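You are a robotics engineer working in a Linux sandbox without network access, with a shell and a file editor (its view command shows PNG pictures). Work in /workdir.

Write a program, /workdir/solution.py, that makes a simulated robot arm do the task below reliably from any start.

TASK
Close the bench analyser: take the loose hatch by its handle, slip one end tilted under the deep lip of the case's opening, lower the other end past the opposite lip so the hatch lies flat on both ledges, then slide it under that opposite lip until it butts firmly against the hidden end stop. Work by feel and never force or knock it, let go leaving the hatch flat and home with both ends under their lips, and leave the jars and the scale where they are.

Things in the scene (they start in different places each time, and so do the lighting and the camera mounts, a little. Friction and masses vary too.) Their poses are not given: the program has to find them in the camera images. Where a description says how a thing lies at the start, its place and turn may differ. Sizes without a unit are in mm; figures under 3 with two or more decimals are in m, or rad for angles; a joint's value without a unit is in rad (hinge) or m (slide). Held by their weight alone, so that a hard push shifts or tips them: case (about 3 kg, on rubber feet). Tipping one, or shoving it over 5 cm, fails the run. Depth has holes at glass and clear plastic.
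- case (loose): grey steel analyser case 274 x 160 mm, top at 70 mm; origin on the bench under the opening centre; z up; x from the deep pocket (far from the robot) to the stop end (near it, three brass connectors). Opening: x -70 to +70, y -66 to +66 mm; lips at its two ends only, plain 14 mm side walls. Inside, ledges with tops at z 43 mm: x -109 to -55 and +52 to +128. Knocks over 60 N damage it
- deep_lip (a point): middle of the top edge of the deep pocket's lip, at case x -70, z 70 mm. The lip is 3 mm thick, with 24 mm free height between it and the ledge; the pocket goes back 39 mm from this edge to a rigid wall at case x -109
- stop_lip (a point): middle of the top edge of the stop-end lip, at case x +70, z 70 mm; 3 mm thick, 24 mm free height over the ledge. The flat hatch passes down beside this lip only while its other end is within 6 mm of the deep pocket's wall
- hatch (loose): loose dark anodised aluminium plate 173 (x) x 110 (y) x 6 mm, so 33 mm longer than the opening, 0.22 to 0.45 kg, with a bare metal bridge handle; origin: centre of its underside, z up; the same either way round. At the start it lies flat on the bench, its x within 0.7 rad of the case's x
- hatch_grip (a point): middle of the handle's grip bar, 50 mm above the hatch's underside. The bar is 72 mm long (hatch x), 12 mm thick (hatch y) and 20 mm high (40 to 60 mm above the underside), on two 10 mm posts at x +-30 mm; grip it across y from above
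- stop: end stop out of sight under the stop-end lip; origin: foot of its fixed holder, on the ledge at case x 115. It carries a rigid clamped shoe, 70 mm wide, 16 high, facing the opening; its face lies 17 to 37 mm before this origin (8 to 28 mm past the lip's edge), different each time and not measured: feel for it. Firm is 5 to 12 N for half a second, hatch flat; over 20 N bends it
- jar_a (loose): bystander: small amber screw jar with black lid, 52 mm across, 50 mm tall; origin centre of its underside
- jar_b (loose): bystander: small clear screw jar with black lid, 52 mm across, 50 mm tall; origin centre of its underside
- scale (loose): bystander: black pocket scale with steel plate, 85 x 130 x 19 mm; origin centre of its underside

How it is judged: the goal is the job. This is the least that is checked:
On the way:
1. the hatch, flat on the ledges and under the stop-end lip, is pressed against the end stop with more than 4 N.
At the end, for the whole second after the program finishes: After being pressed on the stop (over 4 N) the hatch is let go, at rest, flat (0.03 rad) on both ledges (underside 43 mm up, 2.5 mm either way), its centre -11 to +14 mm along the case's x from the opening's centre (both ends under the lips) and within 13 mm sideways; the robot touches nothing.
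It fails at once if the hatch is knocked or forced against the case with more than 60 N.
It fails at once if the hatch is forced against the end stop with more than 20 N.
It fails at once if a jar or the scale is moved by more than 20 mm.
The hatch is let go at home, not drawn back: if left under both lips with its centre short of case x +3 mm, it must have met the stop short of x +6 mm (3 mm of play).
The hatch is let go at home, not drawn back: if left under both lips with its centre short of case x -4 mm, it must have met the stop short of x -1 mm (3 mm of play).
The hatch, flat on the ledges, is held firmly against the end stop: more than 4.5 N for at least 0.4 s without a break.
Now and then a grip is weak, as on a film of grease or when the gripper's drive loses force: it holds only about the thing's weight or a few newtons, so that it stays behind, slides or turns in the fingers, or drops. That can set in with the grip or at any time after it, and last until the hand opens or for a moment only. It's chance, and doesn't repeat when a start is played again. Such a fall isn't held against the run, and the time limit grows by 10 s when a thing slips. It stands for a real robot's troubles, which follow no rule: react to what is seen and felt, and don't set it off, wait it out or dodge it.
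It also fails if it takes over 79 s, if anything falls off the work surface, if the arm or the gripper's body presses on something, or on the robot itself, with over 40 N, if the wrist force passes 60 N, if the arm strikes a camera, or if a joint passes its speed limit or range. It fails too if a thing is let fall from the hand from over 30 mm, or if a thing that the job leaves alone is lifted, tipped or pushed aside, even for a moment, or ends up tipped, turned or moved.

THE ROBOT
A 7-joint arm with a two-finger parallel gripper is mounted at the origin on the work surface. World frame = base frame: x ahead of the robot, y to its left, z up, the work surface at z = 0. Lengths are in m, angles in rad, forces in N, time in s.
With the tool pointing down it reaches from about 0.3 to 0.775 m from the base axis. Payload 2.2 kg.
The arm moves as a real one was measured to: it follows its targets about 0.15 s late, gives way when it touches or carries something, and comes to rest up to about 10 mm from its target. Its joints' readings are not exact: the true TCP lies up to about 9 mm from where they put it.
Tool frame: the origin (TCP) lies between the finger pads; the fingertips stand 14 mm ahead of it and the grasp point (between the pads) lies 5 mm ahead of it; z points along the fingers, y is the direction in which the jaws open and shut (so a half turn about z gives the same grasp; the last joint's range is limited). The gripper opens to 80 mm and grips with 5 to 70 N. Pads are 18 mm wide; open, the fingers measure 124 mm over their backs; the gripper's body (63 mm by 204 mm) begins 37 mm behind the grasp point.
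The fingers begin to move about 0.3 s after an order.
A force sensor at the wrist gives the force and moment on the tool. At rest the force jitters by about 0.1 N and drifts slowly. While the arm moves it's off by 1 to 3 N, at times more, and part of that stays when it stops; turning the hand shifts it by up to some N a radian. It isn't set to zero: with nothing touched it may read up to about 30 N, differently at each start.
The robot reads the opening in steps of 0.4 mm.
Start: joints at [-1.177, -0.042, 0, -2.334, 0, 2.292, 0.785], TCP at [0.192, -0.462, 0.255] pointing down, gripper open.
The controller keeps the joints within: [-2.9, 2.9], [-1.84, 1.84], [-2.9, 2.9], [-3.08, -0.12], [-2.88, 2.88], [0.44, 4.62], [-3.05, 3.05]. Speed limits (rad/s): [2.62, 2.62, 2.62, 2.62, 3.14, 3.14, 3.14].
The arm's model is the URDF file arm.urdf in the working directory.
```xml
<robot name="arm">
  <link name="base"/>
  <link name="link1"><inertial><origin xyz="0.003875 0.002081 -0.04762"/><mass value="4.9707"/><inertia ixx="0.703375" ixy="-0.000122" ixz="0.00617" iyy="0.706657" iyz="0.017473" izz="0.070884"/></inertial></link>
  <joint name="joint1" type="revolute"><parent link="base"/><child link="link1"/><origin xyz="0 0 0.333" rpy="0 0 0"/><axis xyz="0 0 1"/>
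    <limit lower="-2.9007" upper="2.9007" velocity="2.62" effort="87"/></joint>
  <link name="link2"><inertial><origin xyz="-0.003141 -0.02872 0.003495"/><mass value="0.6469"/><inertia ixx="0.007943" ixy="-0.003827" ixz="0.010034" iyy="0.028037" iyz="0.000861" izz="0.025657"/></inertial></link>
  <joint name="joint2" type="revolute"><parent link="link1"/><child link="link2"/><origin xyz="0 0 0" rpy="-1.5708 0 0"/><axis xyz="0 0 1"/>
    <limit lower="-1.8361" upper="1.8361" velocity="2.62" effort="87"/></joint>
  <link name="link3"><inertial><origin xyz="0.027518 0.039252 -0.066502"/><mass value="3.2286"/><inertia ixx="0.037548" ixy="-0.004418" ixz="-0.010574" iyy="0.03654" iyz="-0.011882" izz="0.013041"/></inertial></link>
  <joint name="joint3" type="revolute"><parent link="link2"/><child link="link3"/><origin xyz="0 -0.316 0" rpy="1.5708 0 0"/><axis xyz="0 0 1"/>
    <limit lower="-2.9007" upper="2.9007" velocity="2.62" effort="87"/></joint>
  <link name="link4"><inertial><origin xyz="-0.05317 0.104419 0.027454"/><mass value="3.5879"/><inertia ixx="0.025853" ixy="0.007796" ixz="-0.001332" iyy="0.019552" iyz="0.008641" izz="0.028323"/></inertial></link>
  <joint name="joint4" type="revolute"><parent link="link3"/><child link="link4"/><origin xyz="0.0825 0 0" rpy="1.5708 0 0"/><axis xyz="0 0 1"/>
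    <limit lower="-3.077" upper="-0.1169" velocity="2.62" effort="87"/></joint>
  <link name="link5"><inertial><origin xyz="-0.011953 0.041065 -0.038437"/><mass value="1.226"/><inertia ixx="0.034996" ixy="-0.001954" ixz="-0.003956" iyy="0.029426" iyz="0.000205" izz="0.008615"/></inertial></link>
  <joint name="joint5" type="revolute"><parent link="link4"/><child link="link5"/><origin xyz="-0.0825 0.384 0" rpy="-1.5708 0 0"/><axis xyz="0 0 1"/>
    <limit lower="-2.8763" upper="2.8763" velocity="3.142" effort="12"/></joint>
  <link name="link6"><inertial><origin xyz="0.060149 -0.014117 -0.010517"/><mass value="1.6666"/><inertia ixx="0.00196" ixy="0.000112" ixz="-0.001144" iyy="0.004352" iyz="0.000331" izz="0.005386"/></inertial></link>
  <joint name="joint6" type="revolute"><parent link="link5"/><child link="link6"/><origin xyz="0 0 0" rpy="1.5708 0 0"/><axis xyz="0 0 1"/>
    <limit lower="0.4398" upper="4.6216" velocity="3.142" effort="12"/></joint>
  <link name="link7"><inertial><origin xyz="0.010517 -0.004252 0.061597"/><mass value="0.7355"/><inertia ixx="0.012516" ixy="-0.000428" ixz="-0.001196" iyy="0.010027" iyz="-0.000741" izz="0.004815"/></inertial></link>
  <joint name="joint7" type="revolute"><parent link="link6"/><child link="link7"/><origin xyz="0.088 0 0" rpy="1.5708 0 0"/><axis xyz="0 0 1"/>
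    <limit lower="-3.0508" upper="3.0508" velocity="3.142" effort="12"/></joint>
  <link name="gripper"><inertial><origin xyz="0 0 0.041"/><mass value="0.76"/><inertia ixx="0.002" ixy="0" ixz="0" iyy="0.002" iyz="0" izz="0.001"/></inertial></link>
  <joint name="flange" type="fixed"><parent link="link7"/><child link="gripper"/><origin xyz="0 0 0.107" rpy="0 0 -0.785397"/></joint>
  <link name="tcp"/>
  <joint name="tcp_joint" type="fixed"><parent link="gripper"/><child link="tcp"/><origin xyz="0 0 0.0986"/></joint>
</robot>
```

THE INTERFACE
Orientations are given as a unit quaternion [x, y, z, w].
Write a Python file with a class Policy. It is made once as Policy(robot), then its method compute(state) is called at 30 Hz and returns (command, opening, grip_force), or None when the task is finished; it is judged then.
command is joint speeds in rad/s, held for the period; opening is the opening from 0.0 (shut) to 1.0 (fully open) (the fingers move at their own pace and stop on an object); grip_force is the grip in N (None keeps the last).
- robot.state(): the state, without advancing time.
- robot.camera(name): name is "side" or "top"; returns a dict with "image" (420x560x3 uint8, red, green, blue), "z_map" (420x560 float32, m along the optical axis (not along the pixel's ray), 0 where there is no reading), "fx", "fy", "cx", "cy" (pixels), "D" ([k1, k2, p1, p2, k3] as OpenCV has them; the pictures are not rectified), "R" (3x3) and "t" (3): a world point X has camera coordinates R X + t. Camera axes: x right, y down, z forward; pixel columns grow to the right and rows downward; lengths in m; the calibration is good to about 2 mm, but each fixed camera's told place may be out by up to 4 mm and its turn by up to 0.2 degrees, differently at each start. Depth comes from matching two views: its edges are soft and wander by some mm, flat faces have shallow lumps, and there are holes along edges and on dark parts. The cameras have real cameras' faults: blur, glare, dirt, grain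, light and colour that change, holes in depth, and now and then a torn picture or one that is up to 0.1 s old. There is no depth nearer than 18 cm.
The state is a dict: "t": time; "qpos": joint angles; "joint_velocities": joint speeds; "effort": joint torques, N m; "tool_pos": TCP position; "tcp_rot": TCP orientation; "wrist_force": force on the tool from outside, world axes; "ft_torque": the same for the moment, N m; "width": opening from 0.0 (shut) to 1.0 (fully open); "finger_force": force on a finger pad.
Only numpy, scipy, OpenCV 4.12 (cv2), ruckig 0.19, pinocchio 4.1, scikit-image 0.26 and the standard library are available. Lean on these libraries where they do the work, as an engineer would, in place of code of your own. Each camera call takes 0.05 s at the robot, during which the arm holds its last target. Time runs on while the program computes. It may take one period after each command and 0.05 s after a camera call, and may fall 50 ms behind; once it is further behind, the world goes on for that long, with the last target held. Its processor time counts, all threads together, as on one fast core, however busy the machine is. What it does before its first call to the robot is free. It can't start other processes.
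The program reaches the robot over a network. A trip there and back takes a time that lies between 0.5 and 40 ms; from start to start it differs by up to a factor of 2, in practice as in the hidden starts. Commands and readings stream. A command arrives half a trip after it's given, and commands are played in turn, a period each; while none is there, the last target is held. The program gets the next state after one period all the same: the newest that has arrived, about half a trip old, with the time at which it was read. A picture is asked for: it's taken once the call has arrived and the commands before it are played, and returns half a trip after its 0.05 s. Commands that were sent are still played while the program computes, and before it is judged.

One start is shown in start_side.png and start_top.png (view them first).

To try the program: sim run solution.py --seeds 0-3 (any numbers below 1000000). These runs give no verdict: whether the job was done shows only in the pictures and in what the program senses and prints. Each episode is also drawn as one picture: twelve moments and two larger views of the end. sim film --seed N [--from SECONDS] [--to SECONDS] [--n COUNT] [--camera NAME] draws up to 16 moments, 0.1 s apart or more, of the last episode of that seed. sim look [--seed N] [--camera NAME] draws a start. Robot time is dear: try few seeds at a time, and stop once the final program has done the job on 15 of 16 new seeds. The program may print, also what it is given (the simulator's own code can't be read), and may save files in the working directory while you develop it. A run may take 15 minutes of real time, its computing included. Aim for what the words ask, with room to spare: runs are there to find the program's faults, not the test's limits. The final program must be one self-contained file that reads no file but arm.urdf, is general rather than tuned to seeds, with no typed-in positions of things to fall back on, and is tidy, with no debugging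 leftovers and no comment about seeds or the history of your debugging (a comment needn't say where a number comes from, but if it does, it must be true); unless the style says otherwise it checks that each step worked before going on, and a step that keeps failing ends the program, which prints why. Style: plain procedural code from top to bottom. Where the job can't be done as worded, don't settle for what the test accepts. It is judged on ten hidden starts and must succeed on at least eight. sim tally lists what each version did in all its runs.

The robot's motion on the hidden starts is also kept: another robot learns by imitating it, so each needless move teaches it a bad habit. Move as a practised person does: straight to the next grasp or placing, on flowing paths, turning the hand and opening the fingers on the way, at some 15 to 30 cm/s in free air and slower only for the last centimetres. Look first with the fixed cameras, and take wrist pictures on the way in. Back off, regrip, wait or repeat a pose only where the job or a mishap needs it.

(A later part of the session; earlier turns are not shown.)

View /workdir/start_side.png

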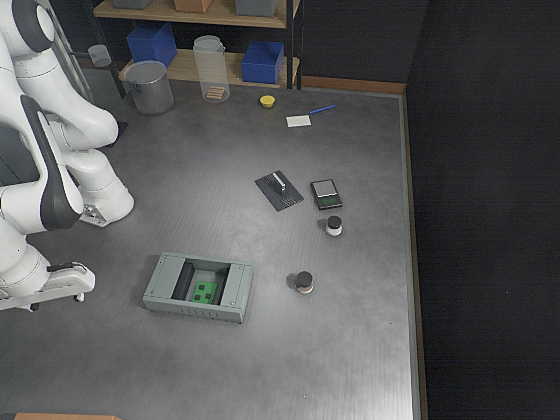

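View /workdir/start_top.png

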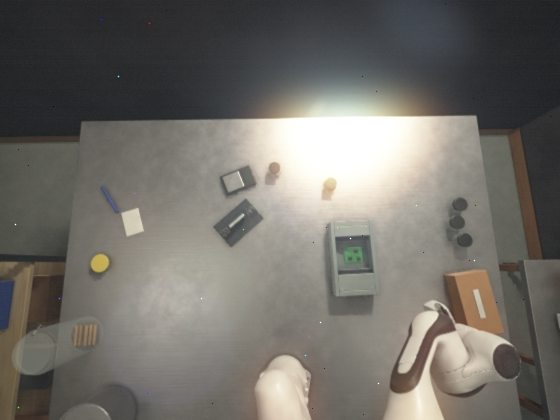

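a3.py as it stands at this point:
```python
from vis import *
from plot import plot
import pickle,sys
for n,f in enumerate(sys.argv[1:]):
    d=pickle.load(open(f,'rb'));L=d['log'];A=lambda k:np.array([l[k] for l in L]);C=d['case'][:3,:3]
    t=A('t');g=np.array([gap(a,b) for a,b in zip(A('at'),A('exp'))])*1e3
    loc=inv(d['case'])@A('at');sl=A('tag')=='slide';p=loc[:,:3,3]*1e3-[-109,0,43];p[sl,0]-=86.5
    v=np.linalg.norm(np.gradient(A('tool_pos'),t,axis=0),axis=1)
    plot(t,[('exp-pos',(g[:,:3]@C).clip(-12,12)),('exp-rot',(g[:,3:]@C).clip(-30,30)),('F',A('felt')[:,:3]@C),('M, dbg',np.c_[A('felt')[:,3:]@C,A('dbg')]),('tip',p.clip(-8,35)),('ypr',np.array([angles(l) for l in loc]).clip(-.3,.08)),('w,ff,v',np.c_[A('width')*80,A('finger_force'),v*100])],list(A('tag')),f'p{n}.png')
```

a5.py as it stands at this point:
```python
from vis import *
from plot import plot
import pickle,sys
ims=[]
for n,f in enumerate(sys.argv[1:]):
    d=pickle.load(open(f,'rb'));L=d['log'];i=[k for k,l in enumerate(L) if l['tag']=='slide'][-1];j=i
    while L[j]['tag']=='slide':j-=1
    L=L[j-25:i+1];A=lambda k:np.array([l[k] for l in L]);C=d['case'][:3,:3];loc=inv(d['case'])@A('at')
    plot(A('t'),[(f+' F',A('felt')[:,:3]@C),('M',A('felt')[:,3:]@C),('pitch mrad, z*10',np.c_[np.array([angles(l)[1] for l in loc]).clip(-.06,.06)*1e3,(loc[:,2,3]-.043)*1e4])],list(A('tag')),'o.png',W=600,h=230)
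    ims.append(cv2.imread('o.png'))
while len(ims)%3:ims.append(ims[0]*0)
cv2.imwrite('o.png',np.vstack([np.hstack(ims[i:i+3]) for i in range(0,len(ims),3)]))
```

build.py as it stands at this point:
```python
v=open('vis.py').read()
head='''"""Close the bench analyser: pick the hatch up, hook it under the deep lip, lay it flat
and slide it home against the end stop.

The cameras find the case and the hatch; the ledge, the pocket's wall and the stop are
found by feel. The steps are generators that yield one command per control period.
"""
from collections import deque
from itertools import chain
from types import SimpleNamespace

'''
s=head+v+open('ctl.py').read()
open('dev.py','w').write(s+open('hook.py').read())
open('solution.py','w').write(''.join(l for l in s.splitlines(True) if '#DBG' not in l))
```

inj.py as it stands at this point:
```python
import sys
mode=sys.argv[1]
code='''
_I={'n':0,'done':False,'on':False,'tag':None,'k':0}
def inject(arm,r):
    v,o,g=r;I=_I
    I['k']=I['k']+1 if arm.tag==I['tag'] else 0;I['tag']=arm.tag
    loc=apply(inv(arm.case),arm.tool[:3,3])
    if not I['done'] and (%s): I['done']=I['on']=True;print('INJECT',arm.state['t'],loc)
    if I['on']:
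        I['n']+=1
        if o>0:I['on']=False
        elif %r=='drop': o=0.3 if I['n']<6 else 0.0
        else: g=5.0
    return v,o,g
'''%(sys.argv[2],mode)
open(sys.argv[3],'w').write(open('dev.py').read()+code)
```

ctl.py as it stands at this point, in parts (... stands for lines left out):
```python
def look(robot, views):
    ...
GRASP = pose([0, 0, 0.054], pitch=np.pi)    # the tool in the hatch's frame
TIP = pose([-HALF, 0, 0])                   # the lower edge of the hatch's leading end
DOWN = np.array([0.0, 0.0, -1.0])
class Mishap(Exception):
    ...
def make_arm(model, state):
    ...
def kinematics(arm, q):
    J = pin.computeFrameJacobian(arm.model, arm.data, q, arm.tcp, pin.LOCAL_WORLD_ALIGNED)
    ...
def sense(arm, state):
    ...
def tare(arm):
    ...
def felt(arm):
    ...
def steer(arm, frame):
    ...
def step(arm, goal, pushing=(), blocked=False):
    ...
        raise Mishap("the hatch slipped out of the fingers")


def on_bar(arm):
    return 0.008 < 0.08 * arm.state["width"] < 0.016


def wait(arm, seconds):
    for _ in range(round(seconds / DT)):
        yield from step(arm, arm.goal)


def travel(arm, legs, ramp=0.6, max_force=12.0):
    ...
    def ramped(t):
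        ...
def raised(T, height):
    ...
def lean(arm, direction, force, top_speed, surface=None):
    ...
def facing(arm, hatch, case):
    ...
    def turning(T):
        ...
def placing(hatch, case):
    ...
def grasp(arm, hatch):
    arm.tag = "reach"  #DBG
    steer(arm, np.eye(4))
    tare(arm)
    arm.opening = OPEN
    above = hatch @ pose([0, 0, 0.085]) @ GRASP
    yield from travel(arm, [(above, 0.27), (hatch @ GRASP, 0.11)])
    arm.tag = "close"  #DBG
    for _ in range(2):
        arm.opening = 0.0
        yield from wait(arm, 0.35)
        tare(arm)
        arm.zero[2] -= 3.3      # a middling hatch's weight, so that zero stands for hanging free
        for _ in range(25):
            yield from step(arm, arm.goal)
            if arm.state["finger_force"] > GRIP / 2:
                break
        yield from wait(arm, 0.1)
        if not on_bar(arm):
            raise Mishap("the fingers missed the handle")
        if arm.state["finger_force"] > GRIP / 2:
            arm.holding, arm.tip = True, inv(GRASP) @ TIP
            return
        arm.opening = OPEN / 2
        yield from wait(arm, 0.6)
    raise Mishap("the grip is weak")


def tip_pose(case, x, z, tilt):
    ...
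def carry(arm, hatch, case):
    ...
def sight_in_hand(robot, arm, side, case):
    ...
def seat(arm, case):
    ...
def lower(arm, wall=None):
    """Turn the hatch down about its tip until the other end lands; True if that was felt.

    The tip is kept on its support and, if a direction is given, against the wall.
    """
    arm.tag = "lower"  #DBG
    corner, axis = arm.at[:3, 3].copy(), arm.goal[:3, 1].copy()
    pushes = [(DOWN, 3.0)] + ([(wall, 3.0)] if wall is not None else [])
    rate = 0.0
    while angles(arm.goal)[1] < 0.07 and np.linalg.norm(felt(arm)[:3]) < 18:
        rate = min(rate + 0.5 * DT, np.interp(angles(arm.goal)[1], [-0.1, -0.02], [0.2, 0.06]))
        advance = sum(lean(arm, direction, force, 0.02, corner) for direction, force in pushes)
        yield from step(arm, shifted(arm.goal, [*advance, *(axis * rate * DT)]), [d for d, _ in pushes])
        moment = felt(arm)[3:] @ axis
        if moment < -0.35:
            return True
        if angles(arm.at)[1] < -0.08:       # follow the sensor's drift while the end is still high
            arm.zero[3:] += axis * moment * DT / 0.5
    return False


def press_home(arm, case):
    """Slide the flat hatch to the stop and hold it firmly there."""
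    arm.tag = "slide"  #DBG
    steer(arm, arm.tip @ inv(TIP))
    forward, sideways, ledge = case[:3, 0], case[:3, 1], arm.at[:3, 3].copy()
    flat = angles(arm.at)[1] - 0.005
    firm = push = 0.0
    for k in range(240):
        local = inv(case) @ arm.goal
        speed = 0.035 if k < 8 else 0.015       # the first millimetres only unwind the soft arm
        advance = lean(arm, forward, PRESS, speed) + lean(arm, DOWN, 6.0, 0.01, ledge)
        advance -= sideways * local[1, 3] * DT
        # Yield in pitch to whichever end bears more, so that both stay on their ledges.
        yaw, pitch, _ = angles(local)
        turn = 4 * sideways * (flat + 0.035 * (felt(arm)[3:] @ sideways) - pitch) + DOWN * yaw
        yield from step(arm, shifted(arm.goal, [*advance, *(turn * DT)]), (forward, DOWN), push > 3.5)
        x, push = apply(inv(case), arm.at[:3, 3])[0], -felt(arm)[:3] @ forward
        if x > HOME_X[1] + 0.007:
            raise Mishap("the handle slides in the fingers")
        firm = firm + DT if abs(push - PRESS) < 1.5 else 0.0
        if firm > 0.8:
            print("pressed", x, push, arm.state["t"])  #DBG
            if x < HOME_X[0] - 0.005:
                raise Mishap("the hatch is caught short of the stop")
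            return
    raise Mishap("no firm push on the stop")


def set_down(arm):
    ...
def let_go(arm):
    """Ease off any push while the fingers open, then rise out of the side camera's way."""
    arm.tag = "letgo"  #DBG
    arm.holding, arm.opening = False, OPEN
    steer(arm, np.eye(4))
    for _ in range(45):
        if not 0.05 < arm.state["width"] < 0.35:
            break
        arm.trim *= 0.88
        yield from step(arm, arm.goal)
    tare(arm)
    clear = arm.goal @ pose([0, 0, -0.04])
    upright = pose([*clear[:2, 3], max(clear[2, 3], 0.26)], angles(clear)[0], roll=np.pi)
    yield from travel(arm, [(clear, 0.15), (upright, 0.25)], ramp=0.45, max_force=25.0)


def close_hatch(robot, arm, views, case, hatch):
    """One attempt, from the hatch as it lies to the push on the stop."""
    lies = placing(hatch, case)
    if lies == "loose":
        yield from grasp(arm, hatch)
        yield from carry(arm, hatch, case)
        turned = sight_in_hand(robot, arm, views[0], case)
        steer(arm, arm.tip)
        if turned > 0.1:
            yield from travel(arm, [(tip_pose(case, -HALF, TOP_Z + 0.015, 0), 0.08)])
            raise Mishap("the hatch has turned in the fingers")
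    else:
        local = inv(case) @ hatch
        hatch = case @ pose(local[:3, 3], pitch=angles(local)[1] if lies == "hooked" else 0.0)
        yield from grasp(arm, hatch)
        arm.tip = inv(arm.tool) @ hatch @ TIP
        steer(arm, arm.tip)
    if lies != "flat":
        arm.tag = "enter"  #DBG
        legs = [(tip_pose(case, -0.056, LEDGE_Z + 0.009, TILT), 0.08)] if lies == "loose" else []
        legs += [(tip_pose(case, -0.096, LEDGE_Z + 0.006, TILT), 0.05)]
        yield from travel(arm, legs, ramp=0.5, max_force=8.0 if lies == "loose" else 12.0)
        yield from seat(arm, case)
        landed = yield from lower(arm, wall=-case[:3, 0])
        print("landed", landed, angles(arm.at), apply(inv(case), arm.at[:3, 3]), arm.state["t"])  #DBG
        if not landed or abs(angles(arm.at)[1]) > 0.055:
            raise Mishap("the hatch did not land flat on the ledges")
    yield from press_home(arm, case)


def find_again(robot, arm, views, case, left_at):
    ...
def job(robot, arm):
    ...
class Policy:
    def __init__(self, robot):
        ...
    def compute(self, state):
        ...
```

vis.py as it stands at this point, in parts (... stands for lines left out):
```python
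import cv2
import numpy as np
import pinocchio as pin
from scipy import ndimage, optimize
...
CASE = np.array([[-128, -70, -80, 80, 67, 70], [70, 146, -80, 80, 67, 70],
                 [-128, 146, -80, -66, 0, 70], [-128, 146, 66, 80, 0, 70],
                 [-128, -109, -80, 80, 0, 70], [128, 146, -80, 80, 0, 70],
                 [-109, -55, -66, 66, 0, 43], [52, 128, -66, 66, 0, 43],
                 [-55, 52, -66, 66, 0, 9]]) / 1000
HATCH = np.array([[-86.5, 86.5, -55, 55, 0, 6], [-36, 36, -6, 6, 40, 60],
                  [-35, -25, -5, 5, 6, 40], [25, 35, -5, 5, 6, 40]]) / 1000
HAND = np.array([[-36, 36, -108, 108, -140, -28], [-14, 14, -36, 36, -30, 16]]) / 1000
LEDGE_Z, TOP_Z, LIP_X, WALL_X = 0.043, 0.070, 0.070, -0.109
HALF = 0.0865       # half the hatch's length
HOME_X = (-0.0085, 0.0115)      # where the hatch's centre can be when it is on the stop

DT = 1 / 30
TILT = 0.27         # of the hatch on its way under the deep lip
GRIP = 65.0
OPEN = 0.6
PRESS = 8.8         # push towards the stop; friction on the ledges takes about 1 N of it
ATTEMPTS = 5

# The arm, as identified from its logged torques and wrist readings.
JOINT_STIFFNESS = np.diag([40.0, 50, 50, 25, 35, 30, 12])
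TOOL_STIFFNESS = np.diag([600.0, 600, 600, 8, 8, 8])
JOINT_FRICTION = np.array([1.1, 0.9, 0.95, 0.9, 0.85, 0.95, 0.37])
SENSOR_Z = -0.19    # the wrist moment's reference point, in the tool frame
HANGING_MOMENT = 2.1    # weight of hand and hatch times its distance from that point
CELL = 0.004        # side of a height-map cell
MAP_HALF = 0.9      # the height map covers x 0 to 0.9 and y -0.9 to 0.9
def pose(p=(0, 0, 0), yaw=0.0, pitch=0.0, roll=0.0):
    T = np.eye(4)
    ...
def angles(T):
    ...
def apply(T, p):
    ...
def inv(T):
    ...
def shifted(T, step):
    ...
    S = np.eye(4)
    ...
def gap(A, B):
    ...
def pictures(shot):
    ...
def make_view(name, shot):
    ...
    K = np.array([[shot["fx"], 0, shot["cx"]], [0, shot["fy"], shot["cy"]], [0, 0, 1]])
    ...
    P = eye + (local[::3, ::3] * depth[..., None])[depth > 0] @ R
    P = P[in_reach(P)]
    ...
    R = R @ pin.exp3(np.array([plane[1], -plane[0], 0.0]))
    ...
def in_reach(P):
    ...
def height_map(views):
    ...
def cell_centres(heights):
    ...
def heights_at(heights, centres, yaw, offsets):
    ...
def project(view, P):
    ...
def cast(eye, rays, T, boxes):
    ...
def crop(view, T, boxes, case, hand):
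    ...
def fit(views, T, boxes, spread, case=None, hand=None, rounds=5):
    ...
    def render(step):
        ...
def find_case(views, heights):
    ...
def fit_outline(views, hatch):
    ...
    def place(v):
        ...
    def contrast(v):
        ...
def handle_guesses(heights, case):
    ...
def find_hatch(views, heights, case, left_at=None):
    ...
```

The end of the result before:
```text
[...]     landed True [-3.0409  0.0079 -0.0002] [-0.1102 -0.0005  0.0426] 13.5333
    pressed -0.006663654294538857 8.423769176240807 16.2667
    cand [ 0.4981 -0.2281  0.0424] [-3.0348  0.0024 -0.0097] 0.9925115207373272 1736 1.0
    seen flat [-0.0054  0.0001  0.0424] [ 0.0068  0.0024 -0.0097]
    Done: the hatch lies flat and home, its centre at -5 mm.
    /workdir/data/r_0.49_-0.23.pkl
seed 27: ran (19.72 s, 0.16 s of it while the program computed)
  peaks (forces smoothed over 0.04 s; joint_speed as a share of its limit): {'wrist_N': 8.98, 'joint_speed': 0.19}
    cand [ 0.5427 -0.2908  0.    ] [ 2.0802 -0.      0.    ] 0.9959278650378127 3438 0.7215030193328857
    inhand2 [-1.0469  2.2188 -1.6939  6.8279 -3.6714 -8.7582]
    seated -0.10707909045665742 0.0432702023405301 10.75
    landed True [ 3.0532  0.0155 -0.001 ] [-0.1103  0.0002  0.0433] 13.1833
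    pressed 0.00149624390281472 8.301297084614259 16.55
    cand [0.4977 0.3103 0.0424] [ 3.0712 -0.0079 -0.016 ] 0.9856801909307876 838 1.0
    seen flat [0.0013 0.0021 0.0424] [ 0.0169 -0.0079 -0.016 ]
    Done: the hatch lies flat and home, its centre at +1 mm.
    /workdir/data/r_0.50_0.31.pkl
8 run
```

```bash
cd /workdir; python3 a3.py data/r_0.57_0.24.pkl data/r_0.57_0.08.pkl; sim film --seed 22 --from 14.5 --to 19 --n 12 --camera side
```

View /workdir/p0.png

```text
picture: /workdir/pics/part_0_22.png
```

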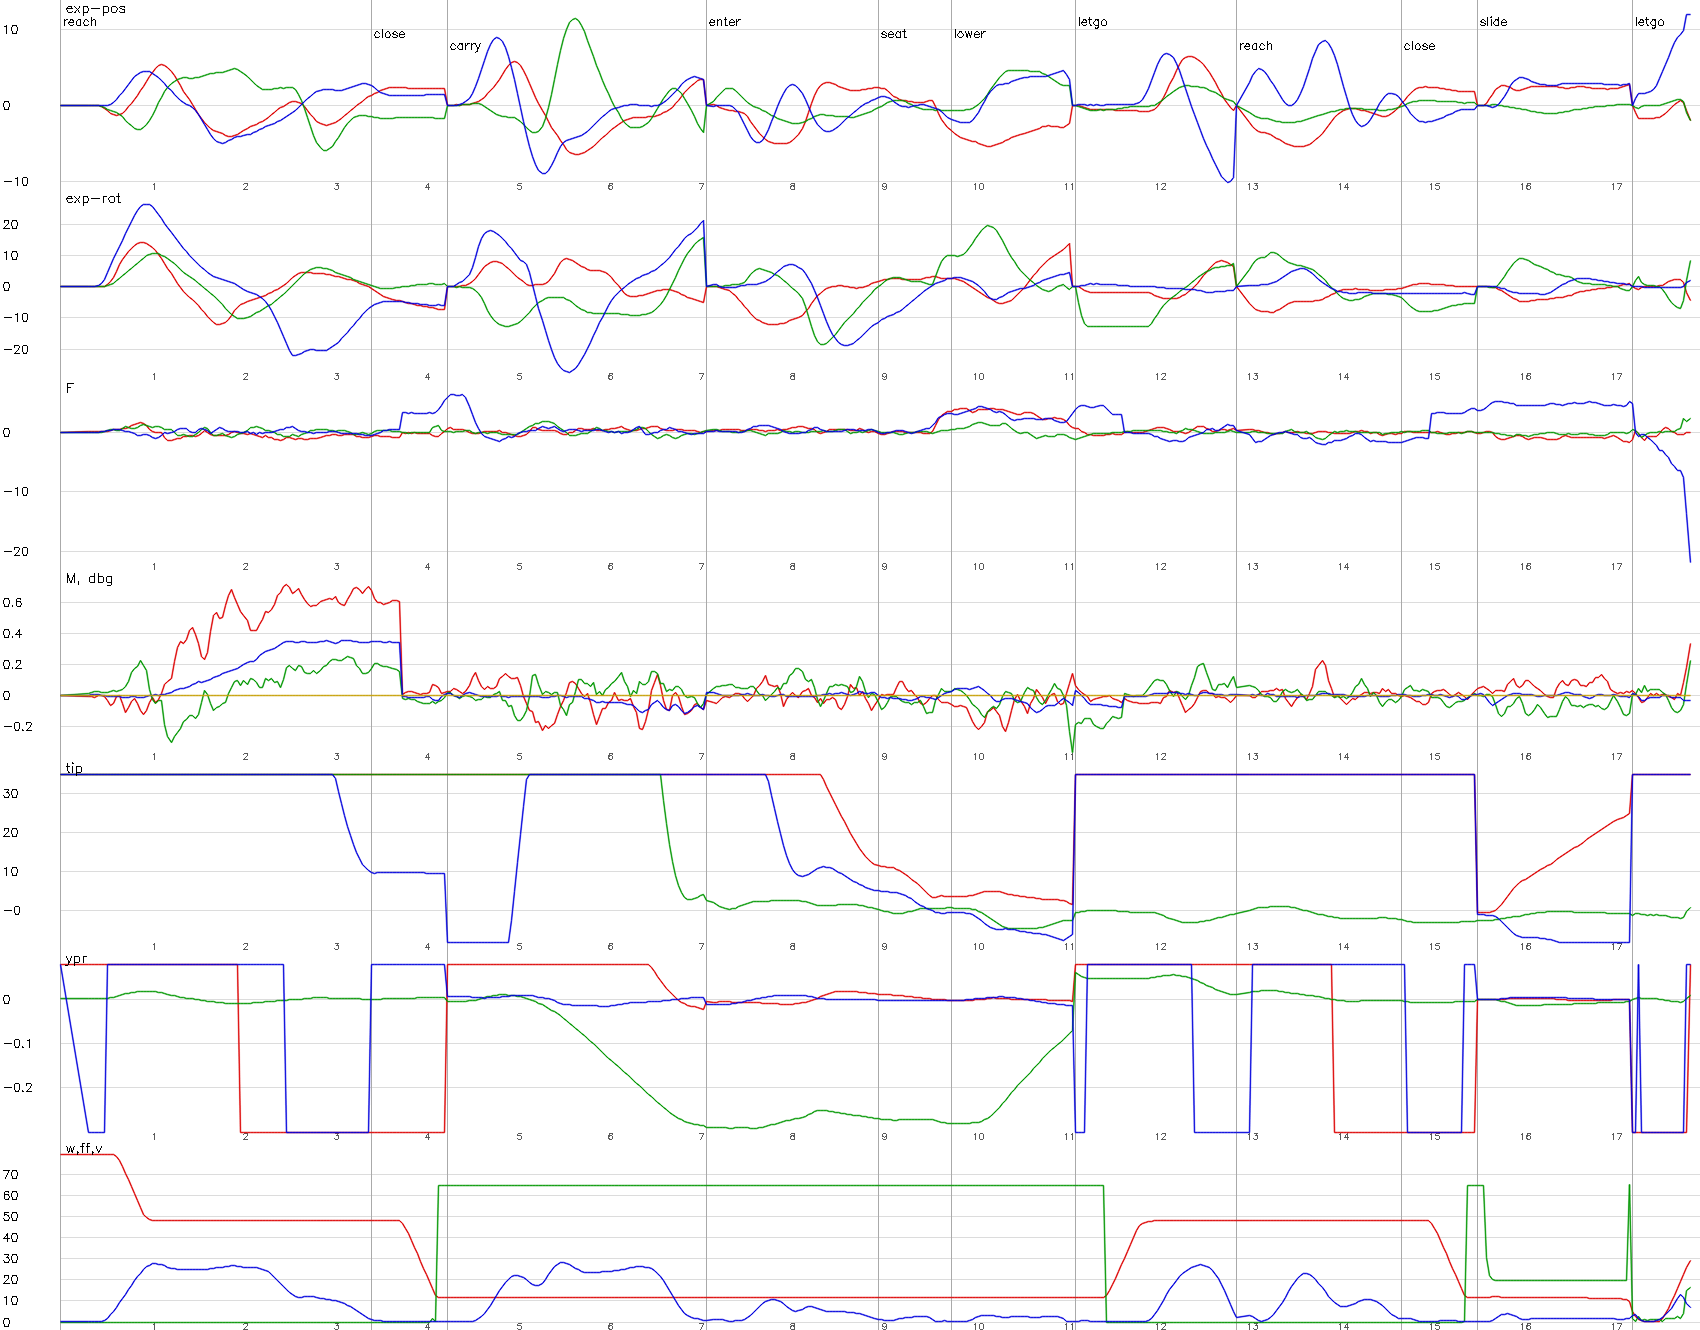

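```bash
cd /workdir; cat > a6.py <<'E'
from vis import *
import pickle,sys,glob
for f in sys.argv[1:]:
    d=pickle.load(open(f,'rb'));L=d['log'];print(f);last=None
    for l in L:
        k=(l['tag'],round(l['finger_force']/4),8<l['width']*80<16)
        if k!=last and l['tag'] not in('reach','letgo'):print('  %.2f %s ff %.1f w %.1f z %.3f Fz %.1f'%(l['t'],l['tag'],l['finger_force'],l['width']*80,l['tool_pos'][2],l['felt'][2]))
        last=k
E
python3 a6.py data/r_0.54_0.25.pkl data/r_0.55_-0.20.pkl data/r_0.61_0.23.pkl data/r_0.57_0.24.pkl; python3 a5.py data/r_0.57_0.08.pkl data/r_0.61_0.23.pkl data/r_0.55_-0.33.pkl data/r_0.60_-0.19.pkl data/r_0.55_-0.20.pkl data/r_0.50_0.31.pkl
```

View /workdir/o.png

```text
data/r_0.54_0.25.pkl
  3.38 close ff 0.0 w 48.1 z 0.054 Fz -0.6
  4.05 close ff 0.0 w 15.9 z 0.055 Fz 3.2
  4.12 close ff 65.0 w 11.6 z 0.055 Fz 2.9
  4.22 carry ff 65.0 w 11.6 z 0.055 Fz 3.3
  5.58 carry ff 5.0 w 11.9 z 0.158 Fz 1.0
  7.52 enter ff 5.0 w 11.9 z 0.170 Fz 0.0
  9.41 seat ff 5.0 w 11.9 z 0.124 Fz -0.2
  10.24 lower ff 5.0 w 11.9 z 0.119 Fz 3.5
  11.91 slide ff 5.0 w 11.9 z 0.098 Fz 4.9
data/r_0.55_-0.20.pkl
  4.43 close ff 0.0 w 48.1 z 0.053 Fz -0.0
  5.10 close ff 0.0 w 15.9 z 0.053 Fz 3.2
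  5.17 close ff 64.9 w 11.6 z 0.053 Fz 3.3
  5.27 carry ff 64.9 w 11.6 z 0.053 Fz 5.1
  5.37 carry ff 26.0 w 11.6 z 0.053 Fz 4.2
  5.40 carry ff 20.2 w 11.9 z 0.053 Fz 3.8
  9.17 close ff 0.0 w 48.1 z 0.053 Fz -0.9
  9.83 close ff 0.5 w 15.9 z 0.053 Fz 3.3
  9.90 close ff 64.9 w 11.6 z 0.053 Fz 3.8
  10.00 carry ff 64.9 w 11.6 z 0.053 Fz 4.5
  13.03 enter ff 64.9 w 11.6 z 0.169 Fz 0.0
  14.92 seat ff 64.9 w 11.6 z 0.125 Fz 0.1
  15.95 lower ff 64.9 w 11.6 z 0.120 Fz 3.8
  18.38 slide ff 64.9 w 11.6 z 0.098 Fz 3.4
data/r_0.61_0.23.pkl
  2.96 close ff 0.0 w 48.1 z 0.052 Fz -0.4
  3.62 close ff 0.0 w 15.9 z 0.052 Fz 3.2
  3.69 close ff 64.9 w 11.6 z 0.052 Fz 3.8
  3.79 carry ff 64.9 w 11.6 z 0.052 Fz 4.5
  3.86 carry ff 29.2 w 11.6 z 0.052 Fz 4.6
  3.89 carry ff 19.6 w 11.9 z 0.052 Fz 4.2
  3.92 carry ff 17.9 w 11.9 z 0.052 Fz 3.8
  7.70 close ff 0.0 w 48.1 z 0.052 Fz -1.3
  8.37 close ff 2.4 w 15.9 z 0.052 Fz 3.5
  8.40 close ff 0.2 w 12.7 z 0.052 Fz 3.5
  8.43 close ff 64.9 w 11.6 z 0.052 Fz 3.8
  8.53 carry ff 64.9 w 11.6 z 0.052 Fz 3.8
  11.73 enter ff 64.9 w 11.6 z 0.168 Fz -0.1
  13.58 seat ff 64.9 w 11.6 z 0.125 Fz -0.3
  14.68 lower ff 64.9 w 11.6 z 0.119 Fz 3.6
  16.85 slide ff 64.9 w 11.6 z 0.098 Fz 3.7
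data/r_0.57_0.24.pkl
  3.42 close ff 0.0 w 48.1 z 0.053 Fz -0.5
  4.08 close ff 1.7 w 15.9 z 0.053 Fz 3.2
  4.15 close ff 64.9 w 11.6 z 0.053 Fz 3.9
  4.25 carry ff 64.9 w 11.6 z 0.053 Fz 5.8
  7.08 enter ff 65.0 w 11.6 z 0.169 Fz 0.0
  8.97 seat ff 65.0 w 11.6 z 0.123 Fz -0.1
  9.77 lower ff 65.0 w 11.6 z 0.118 Fz 3.2
  14.70 close ff 0.0 w 48.1 z 0.097 Fz -1.7
  15.37 close ff 0.0 w 15.9 z 0.097 Fz 3.2
  15.43 close ff 64.8 w 11.6 z 0.096 Fz 3.7
  15.53 slide ff 64.7 w 11.6 z 0.096 Fz 3.7
  15.63 slide ff 30.8 w 11.6 z 0.096 Fz 4.1
  15.67 slide ff 22.1 w 11.6 z 0.096 Fz 4.6
  15.70 slide ff 20.4 w 11.9 z 0.096 Fz 5.0
  17.20 slide ff 65.3 w 9.8 z 0.085 Fz 5.1
```

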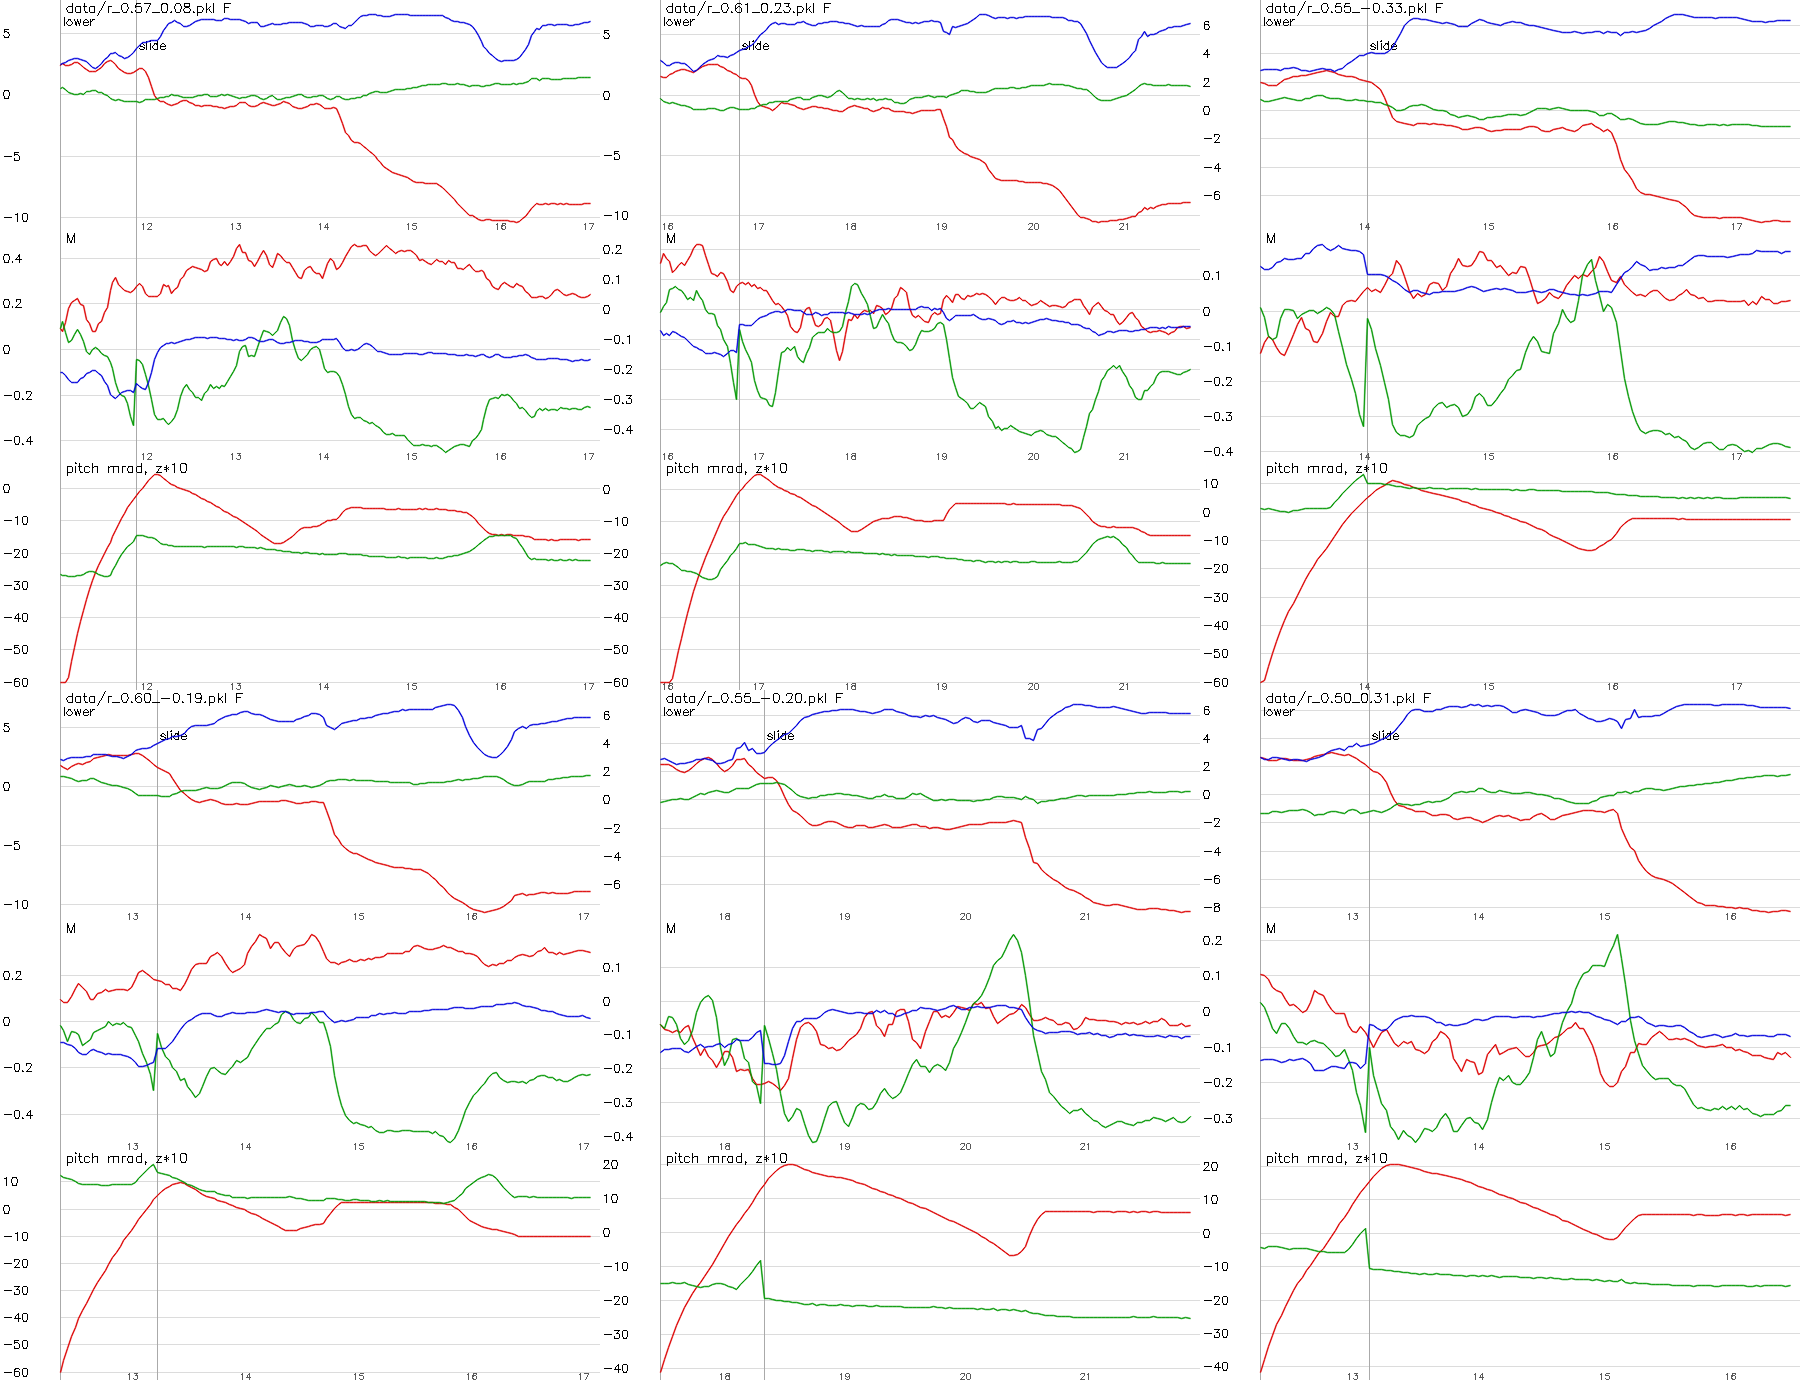

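```bash
cd /workdir; python3 - <<'E'
s=open('ctl.py').read()
def rep(a,b,n=1):
    global s
    assert s.count(a)==n,(a,s.count(a));s=s.replace(a,b)
rep('if arm.state["finger_force"] > GRIP / 2:','if squeezing(arm):',2)
rep('''def wait(arm''','''def squeezing(arm):
    return arm.state["finger_force"] > GRIP / 2


def wait(arm''')
rep('''        if moment < -0.35:
            return True
''','''        if moment < -0.35:
            return True
        if arm.at[2, 3] < corner[2] - 0.012:    # it is turning or sliding in the fingers
            break
''')
rep('''        if x > HOME_X[1] + 0.007:
            raise Mishap("the handle slides in the fingers")
        firm = firm + DT if abs(push - PRESS) < 1.5 else 0.0
''','''        if not squeezing(arm):
            raise Mishap("the grip has gone weak")
        if x > HOME_X[1] + 0.007 or arm.at[2, 3] < ledge[2] - 0.005:
            raise Mishap("the handle slides in the fingers")
        firm = firm + DT if PRESS - 1.5 < push < PRESS + 2.5 else 0.0
''')
a=s.index('    arm.holding, arm.opening = False, OPEN');b=s.index('    clear = arm.goal')
s=s[:a]+'''    pushing = arm.holding
    arm.holding, arm.opening = False, OPEN
    if pushing:
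        steer(arm, np.eye(4))
    for _ in range(45):
        if arm.state["width"] > 0.4:
            break
        if pushing:
            arm.trim *= 0.88
        yield from step(arm, arm.goal)
    steer(arm, np.eye(4))
    tare(arm)
'''+s[b:]
rep("max_force=25.0","max_force=18.0")
rep('''        if turned > 0.1:
            yield from travel(arm, [(tip_pose(case, -HALF, TOP_Z + 0.015, 0), 0.08)])
            raise Mishap("the hatch has turned in the fingers")''','''        if turned > 0.1 or not squeezing(arm):
            # Level across the lips it can be put down and gripped again.
            yield from travel(arm, [(tip_pose(case, -HALF, TOP_Z + 0.015, 0), 0.08)])
            raise Mishap("the hatch hangs loose in the fingers")''')
open('ctl.py','w').write(s)
E
sed -i 's/^ATTEMPTS = 5/ATTEMPTS = 6/' vis.py; python3 build.py
python3 inj.py drop "arm.tag=='carry' and abs(loc[1])<.21" i1.py
python3 inj.py drop "arm.tag=='enter' and I['k']==2" i2.py
python3 inj.py drop "arm.tag=='enter' and I['k']==40" i3.py
python3 inj.py weak "arm.tag=='carry' and I['k']==40" i4.py
sim run dev.py --seeds 22 | grep -v 'drawn\|printed\|inhand '
for k in 1 2 3 4; do sim run i$k.py --seeds $((10+k)) | grep -v 'printed\|inhand '; done
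```

```text
seed 22: ran (18.48 s, 0.16 s of it while the program computed)
  peaks (forces smoothed over 0.04 s; joint_speed as a share of its limit): {'wrist_N': 9.22, 'joint_speed': 0.3}
    cand [ 0.4723 -0.1213  0.    ] [ 0.56 -0.    0.  ] 0.9923637625824366 2881 0.6886433362960815
    inhand2 [-3.2633  0.4568  1.3874  8.8369 -3.738  -3.6101]
    seated -0.10684194186550855 0.046326714283577916 10.1167
    landed True [-3.0664  0.0165 -0.002 ] [-0.1098  0.0002  0.0458] 12.55
    pressed -0.007047355150375023 8.332181220878875 15.2833
    cand [0.5793 0.2463 0.0428] [-3.0439  0.0149 -0.0139] 0.993 1000 1.0
    seen flat [-0.0072 -0.0023  0.0428] [ 0.0208  0.0149 -0.0139]
    Done: the hatch lies flat and home, its centre at -7 mm.
    /workdir/data/r_0.57_0.24.pkl
1 run
seed 11: ran (30.87 s, 0.21 s of it while the program computed)
  peaks (forces smoothed over 0.04 s; joint_speed as a share of its limit): {'wrist_N': 10.48, 'joint_speed': 0.52}
    cand [0.5016 0.159  0.    ] [ 1.477 -0.     0.   ] 0.9828905898244035 2221 0.5603964924812317
    INJECT 6.9167 [ 0.0984 -0.2094  0.1675]
    At 7.3 s: the hatch slipped out of the fingers.
    cand [ 0.5352 -0.6835  0.    ] [ 1.1101 -0.      0.    ] 0.7866772402854877 1261 0.07116939127445221
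    cand [ 0.7602 -0.2003  0.    ] [ 1.6255 -0.      0.    ] 0.884115523465704 2770 -0.0018354421481490135
    cand [ 0.7453 -0.0662  0.    ] [ 1.8761 -0.      0.    ] 0.8786078098471987 2356 0.03254251182079315
    cand [ 0.5555 -0.1051  0.    ] [ 0.0828 -0.      0.    ] 0.9780068728522336 1455 0.38394153118133545
    seen loose [ 0.053  -0.1682  0.    ] [ 0.3202 -0.      0.    ]
    At 12.7 s: the hatch slipped out of the fingers.
    cand [ 0.5681 -0.6767  0.    ] [ 0.0827 -0.      0.    ] 0.7071984435797666 1028 0.08012104034423828
    cand [ 0.7647 -0.2032  0.    ] [ 2.4033 -0.      0.    ] 0.8823255813953489 2150 -0.006370247807353735
    cand [ 0.5364 -0.6867  0.    ] [ 1.0572 -0.      0.    ] 0.7191601049868767 1143 0.07239331305027008
    cand [ 0.7309 -0.0861  0.    ] [ 0.4233 -0.      0.    ] 0.8639705882352942 2176 0.011657573282718658
    cand [ 0.561  -0.1055  0.    ] [ 0.0469 -0.      0.    ] 0.9796610169491525 1475 0.35506489872932434
    seen loose [ 0.0475 -0.1691  0.    ] [ 0.2843 -0.      0.    ]
    inhand2 [-0.39    3.3883 -0.9995 -5.7173 22.5245 16.7211]
    seated -0.10695969043234266 0.04269282284958632 22.175
    landed True [ 2.9051 -0.0112  0.0019] [-0.1108 -0.0001  0.0428] 24.1417
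    pressed -0.00014186124705484193 9.624446117019833 27.675
    cand [ 0.5659 -0.2804  0.0426] [ 2.8954 -0.0005  0.0109] 0.9896492236917769 1739 1.0
    seen flat [ 0.0017 -0.0002  0.0426] [-0.0088 -0.0005  0.0109]
    Done: the hatch lies flat and home, its centre at +2 mm.
    /workdir/data/r_0.57_-0.28.pkl
seed 11 drawn, picture: /workdir/pics/film_39_11.png
1 run
seed 12: ran (26.61 s, 0.23 s of it while the program computed)
  peaks (forces smoothed over 0.04 s; joint_speed as a share of its limit): {'wrist_N': 8.95, 'joint_speed': 0.4}
    cand [ 0.5893 -0.1368  0.    ] [ 2.1409 -0.      0.    ] 0.991675338189386 2883 0.7634255886077881
    inhand2 [-3.8104  1.9671 -0.7235 -0.1042  8.4958 24.7416]
    INJECT 7.5083 [0.0145 0.0046 0.1703]
    At 7.9 s: the hatch slipped out of the fingers.
    cand [ 0.5402 -0.6764  0.    ] [ 1.2252 -0.      0.    ] 0.7479224376731302 1083 0.1127689927816391
    cand [ 0.7838 -0.0675  0.    ] [ 1.31 -0.    0.  ] 0.8765384615384615 2600 0.04243980348110199
    cand [ 0.7526 -0.2237  0.    ] [ 0.0045 -0.      0.    ] 0.876953125 3072 0.034293778240680695
    cand [ 0.4832 -0.6863  0.    ] [ 2.2989 -0.      0.    ] 0.7625 1120 0.11669627577066422
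    cand [0.5051 0.2478 0.0471] [ 2.9355 -0.4566  0.033 ] 0.9815573770491803 976 1.0
    seen loose [0.0245 0.0057 0.0471] [-0.0445 -0.4566  0.033 ]
    inhand2 [-1.0348  1.3277 -1.0362 -5.4104 10.9018 32.1576]
    seated -0.10631233933396972 0.04498042915378325 17.1
    landed True [2.9799 0.0252 0.0002] [-0.11    0.0002  0.0439] 19.7
    pressed 0.007769174455146188 8.589049250801319 23.4
    cand [0.5238 0.2469 0.0434] [3.0146 0.0192 0.0093] 0.9898089171974522 785 1.0
    seen flat [0.0059 0.0036 0.0434] [0.0346 0.0192 0.0093]
    Done: the hatch lies flat and home, its centre at +6 mm.
    /workdir/data/r_0.53_0.25.pkl
seed 12 drawn, picture: /workdir/pics/film_40_12.png
1 run
seed 13: ran (24.84 s, 0.14 s of it while the program computed)
  peaks (forces smoothed over 0.04 s; joint_speed as a share of its limit): {'wrist_N': 9.93, 'joint_speed': 0.25}
    cand [ 0.5869 -0.0564  0.    ] [ 0.0112 -0.      0.    ] 0.9830572289156626 2656 0.7100533246994019
    inhand2 [-5.0407  3.4782  1.3721 16.2542  5.9065 18.5397]
    INJECT 9.0333 [-0.0148  0.005   0.1263]
    At 9.4 s: the hatch slipped out of the fingers.
    cand [ 0.5394 -0.6702  0.    ] [ 1.069 -0.     0.   ] 0.7576530612244898 1176 0.059826746582984924
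    cand [0.511  0.3391 0.0581] [-0.1098  0.1385  0.0054] 0.9854700854700855 1170 1.0
    seen hooked [-0.0123 -0.0005  0.0581] [ 0.0075 -0.1385 -0.0054]
    seated -0.10566058720286442 0.04696267259261894 15.6
    landed True [3.0232 0.029  0.0003] [-0.1082  0.0005  0.0462] 18.3
    pressed 0.002698640847213829 8.515418995518083 21.6333
    cand [0.497  0.3411 0.043 ] [3.0154 0.0085 0.0198] 0.9861932938856016 1014 1.0
    seen flat [ 0.0018 -0.0008  0.043 ] [-0.0089  0.0085  0.0198]
    Done: the hatch lies flat and home, its centre at +2 mm.
    /workdir/data/r_0.50_0.34.pkl
seed 13 drawn, picture: /workdir/pics/film_41_13.png
1 run
seed 14: ran (27.31 s, 0.16 s of it while the program computed)
  peaks (forces smoothed over 0.04 s; joint_speed as a share of its limit): {'wrist_N': 10.51, 'joint_speed': 0.3}
    cand [ 0.414  -0.2768  0.    ] [ 2.272 -0.     0.   ] 0.9935819070904646 3272 0.6567637324333191
    INJECT 4.9667 [0.2305 0.3287 0.162 ]
    inhand2 [-2.0904  9.4584 -1.4053  5.2876 -0.8433  6.2662]
    At 8.0 s: the hatch hangs loose in the fingers.
    cand [0.6091 0.1669 0.0713] [-2.9801  0.0012 -0.0025] 0.9818181818181818 1320 1.0
    seen loose [0.0059 0.0008 0.0713] [-0.014   0.0012 -0.0025]
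    inhand2 [ -1.9404   8.6273  -2.4166 -12.1112 -10.6373   3.2627]
    seated -0.1070042672346766 0.045736824760807857 17.7417
    landed True [-2.9656  0.0215  0.0012] [-0.1102 -0.0001  0.0451] 20.275
    pressed 0.004530379678788332 9.828442984242834 24.1083
    cand [0.6091 0.1654 0.0437] [-2.9666 -0.0111 -0.0081] 0.9703389830508474 944 1.0
    seen flat [0.0061 0.0023 0.0437] [-0.0005 -0.0111 -0.0081]
    Done: the hatch lies flat and home, its centre at +6 mm.
    /workdir/data/r_0.61_0.17.pkl
seed 14 drawn, picture: /workdir/pics/film_42_14.png
1 run
```

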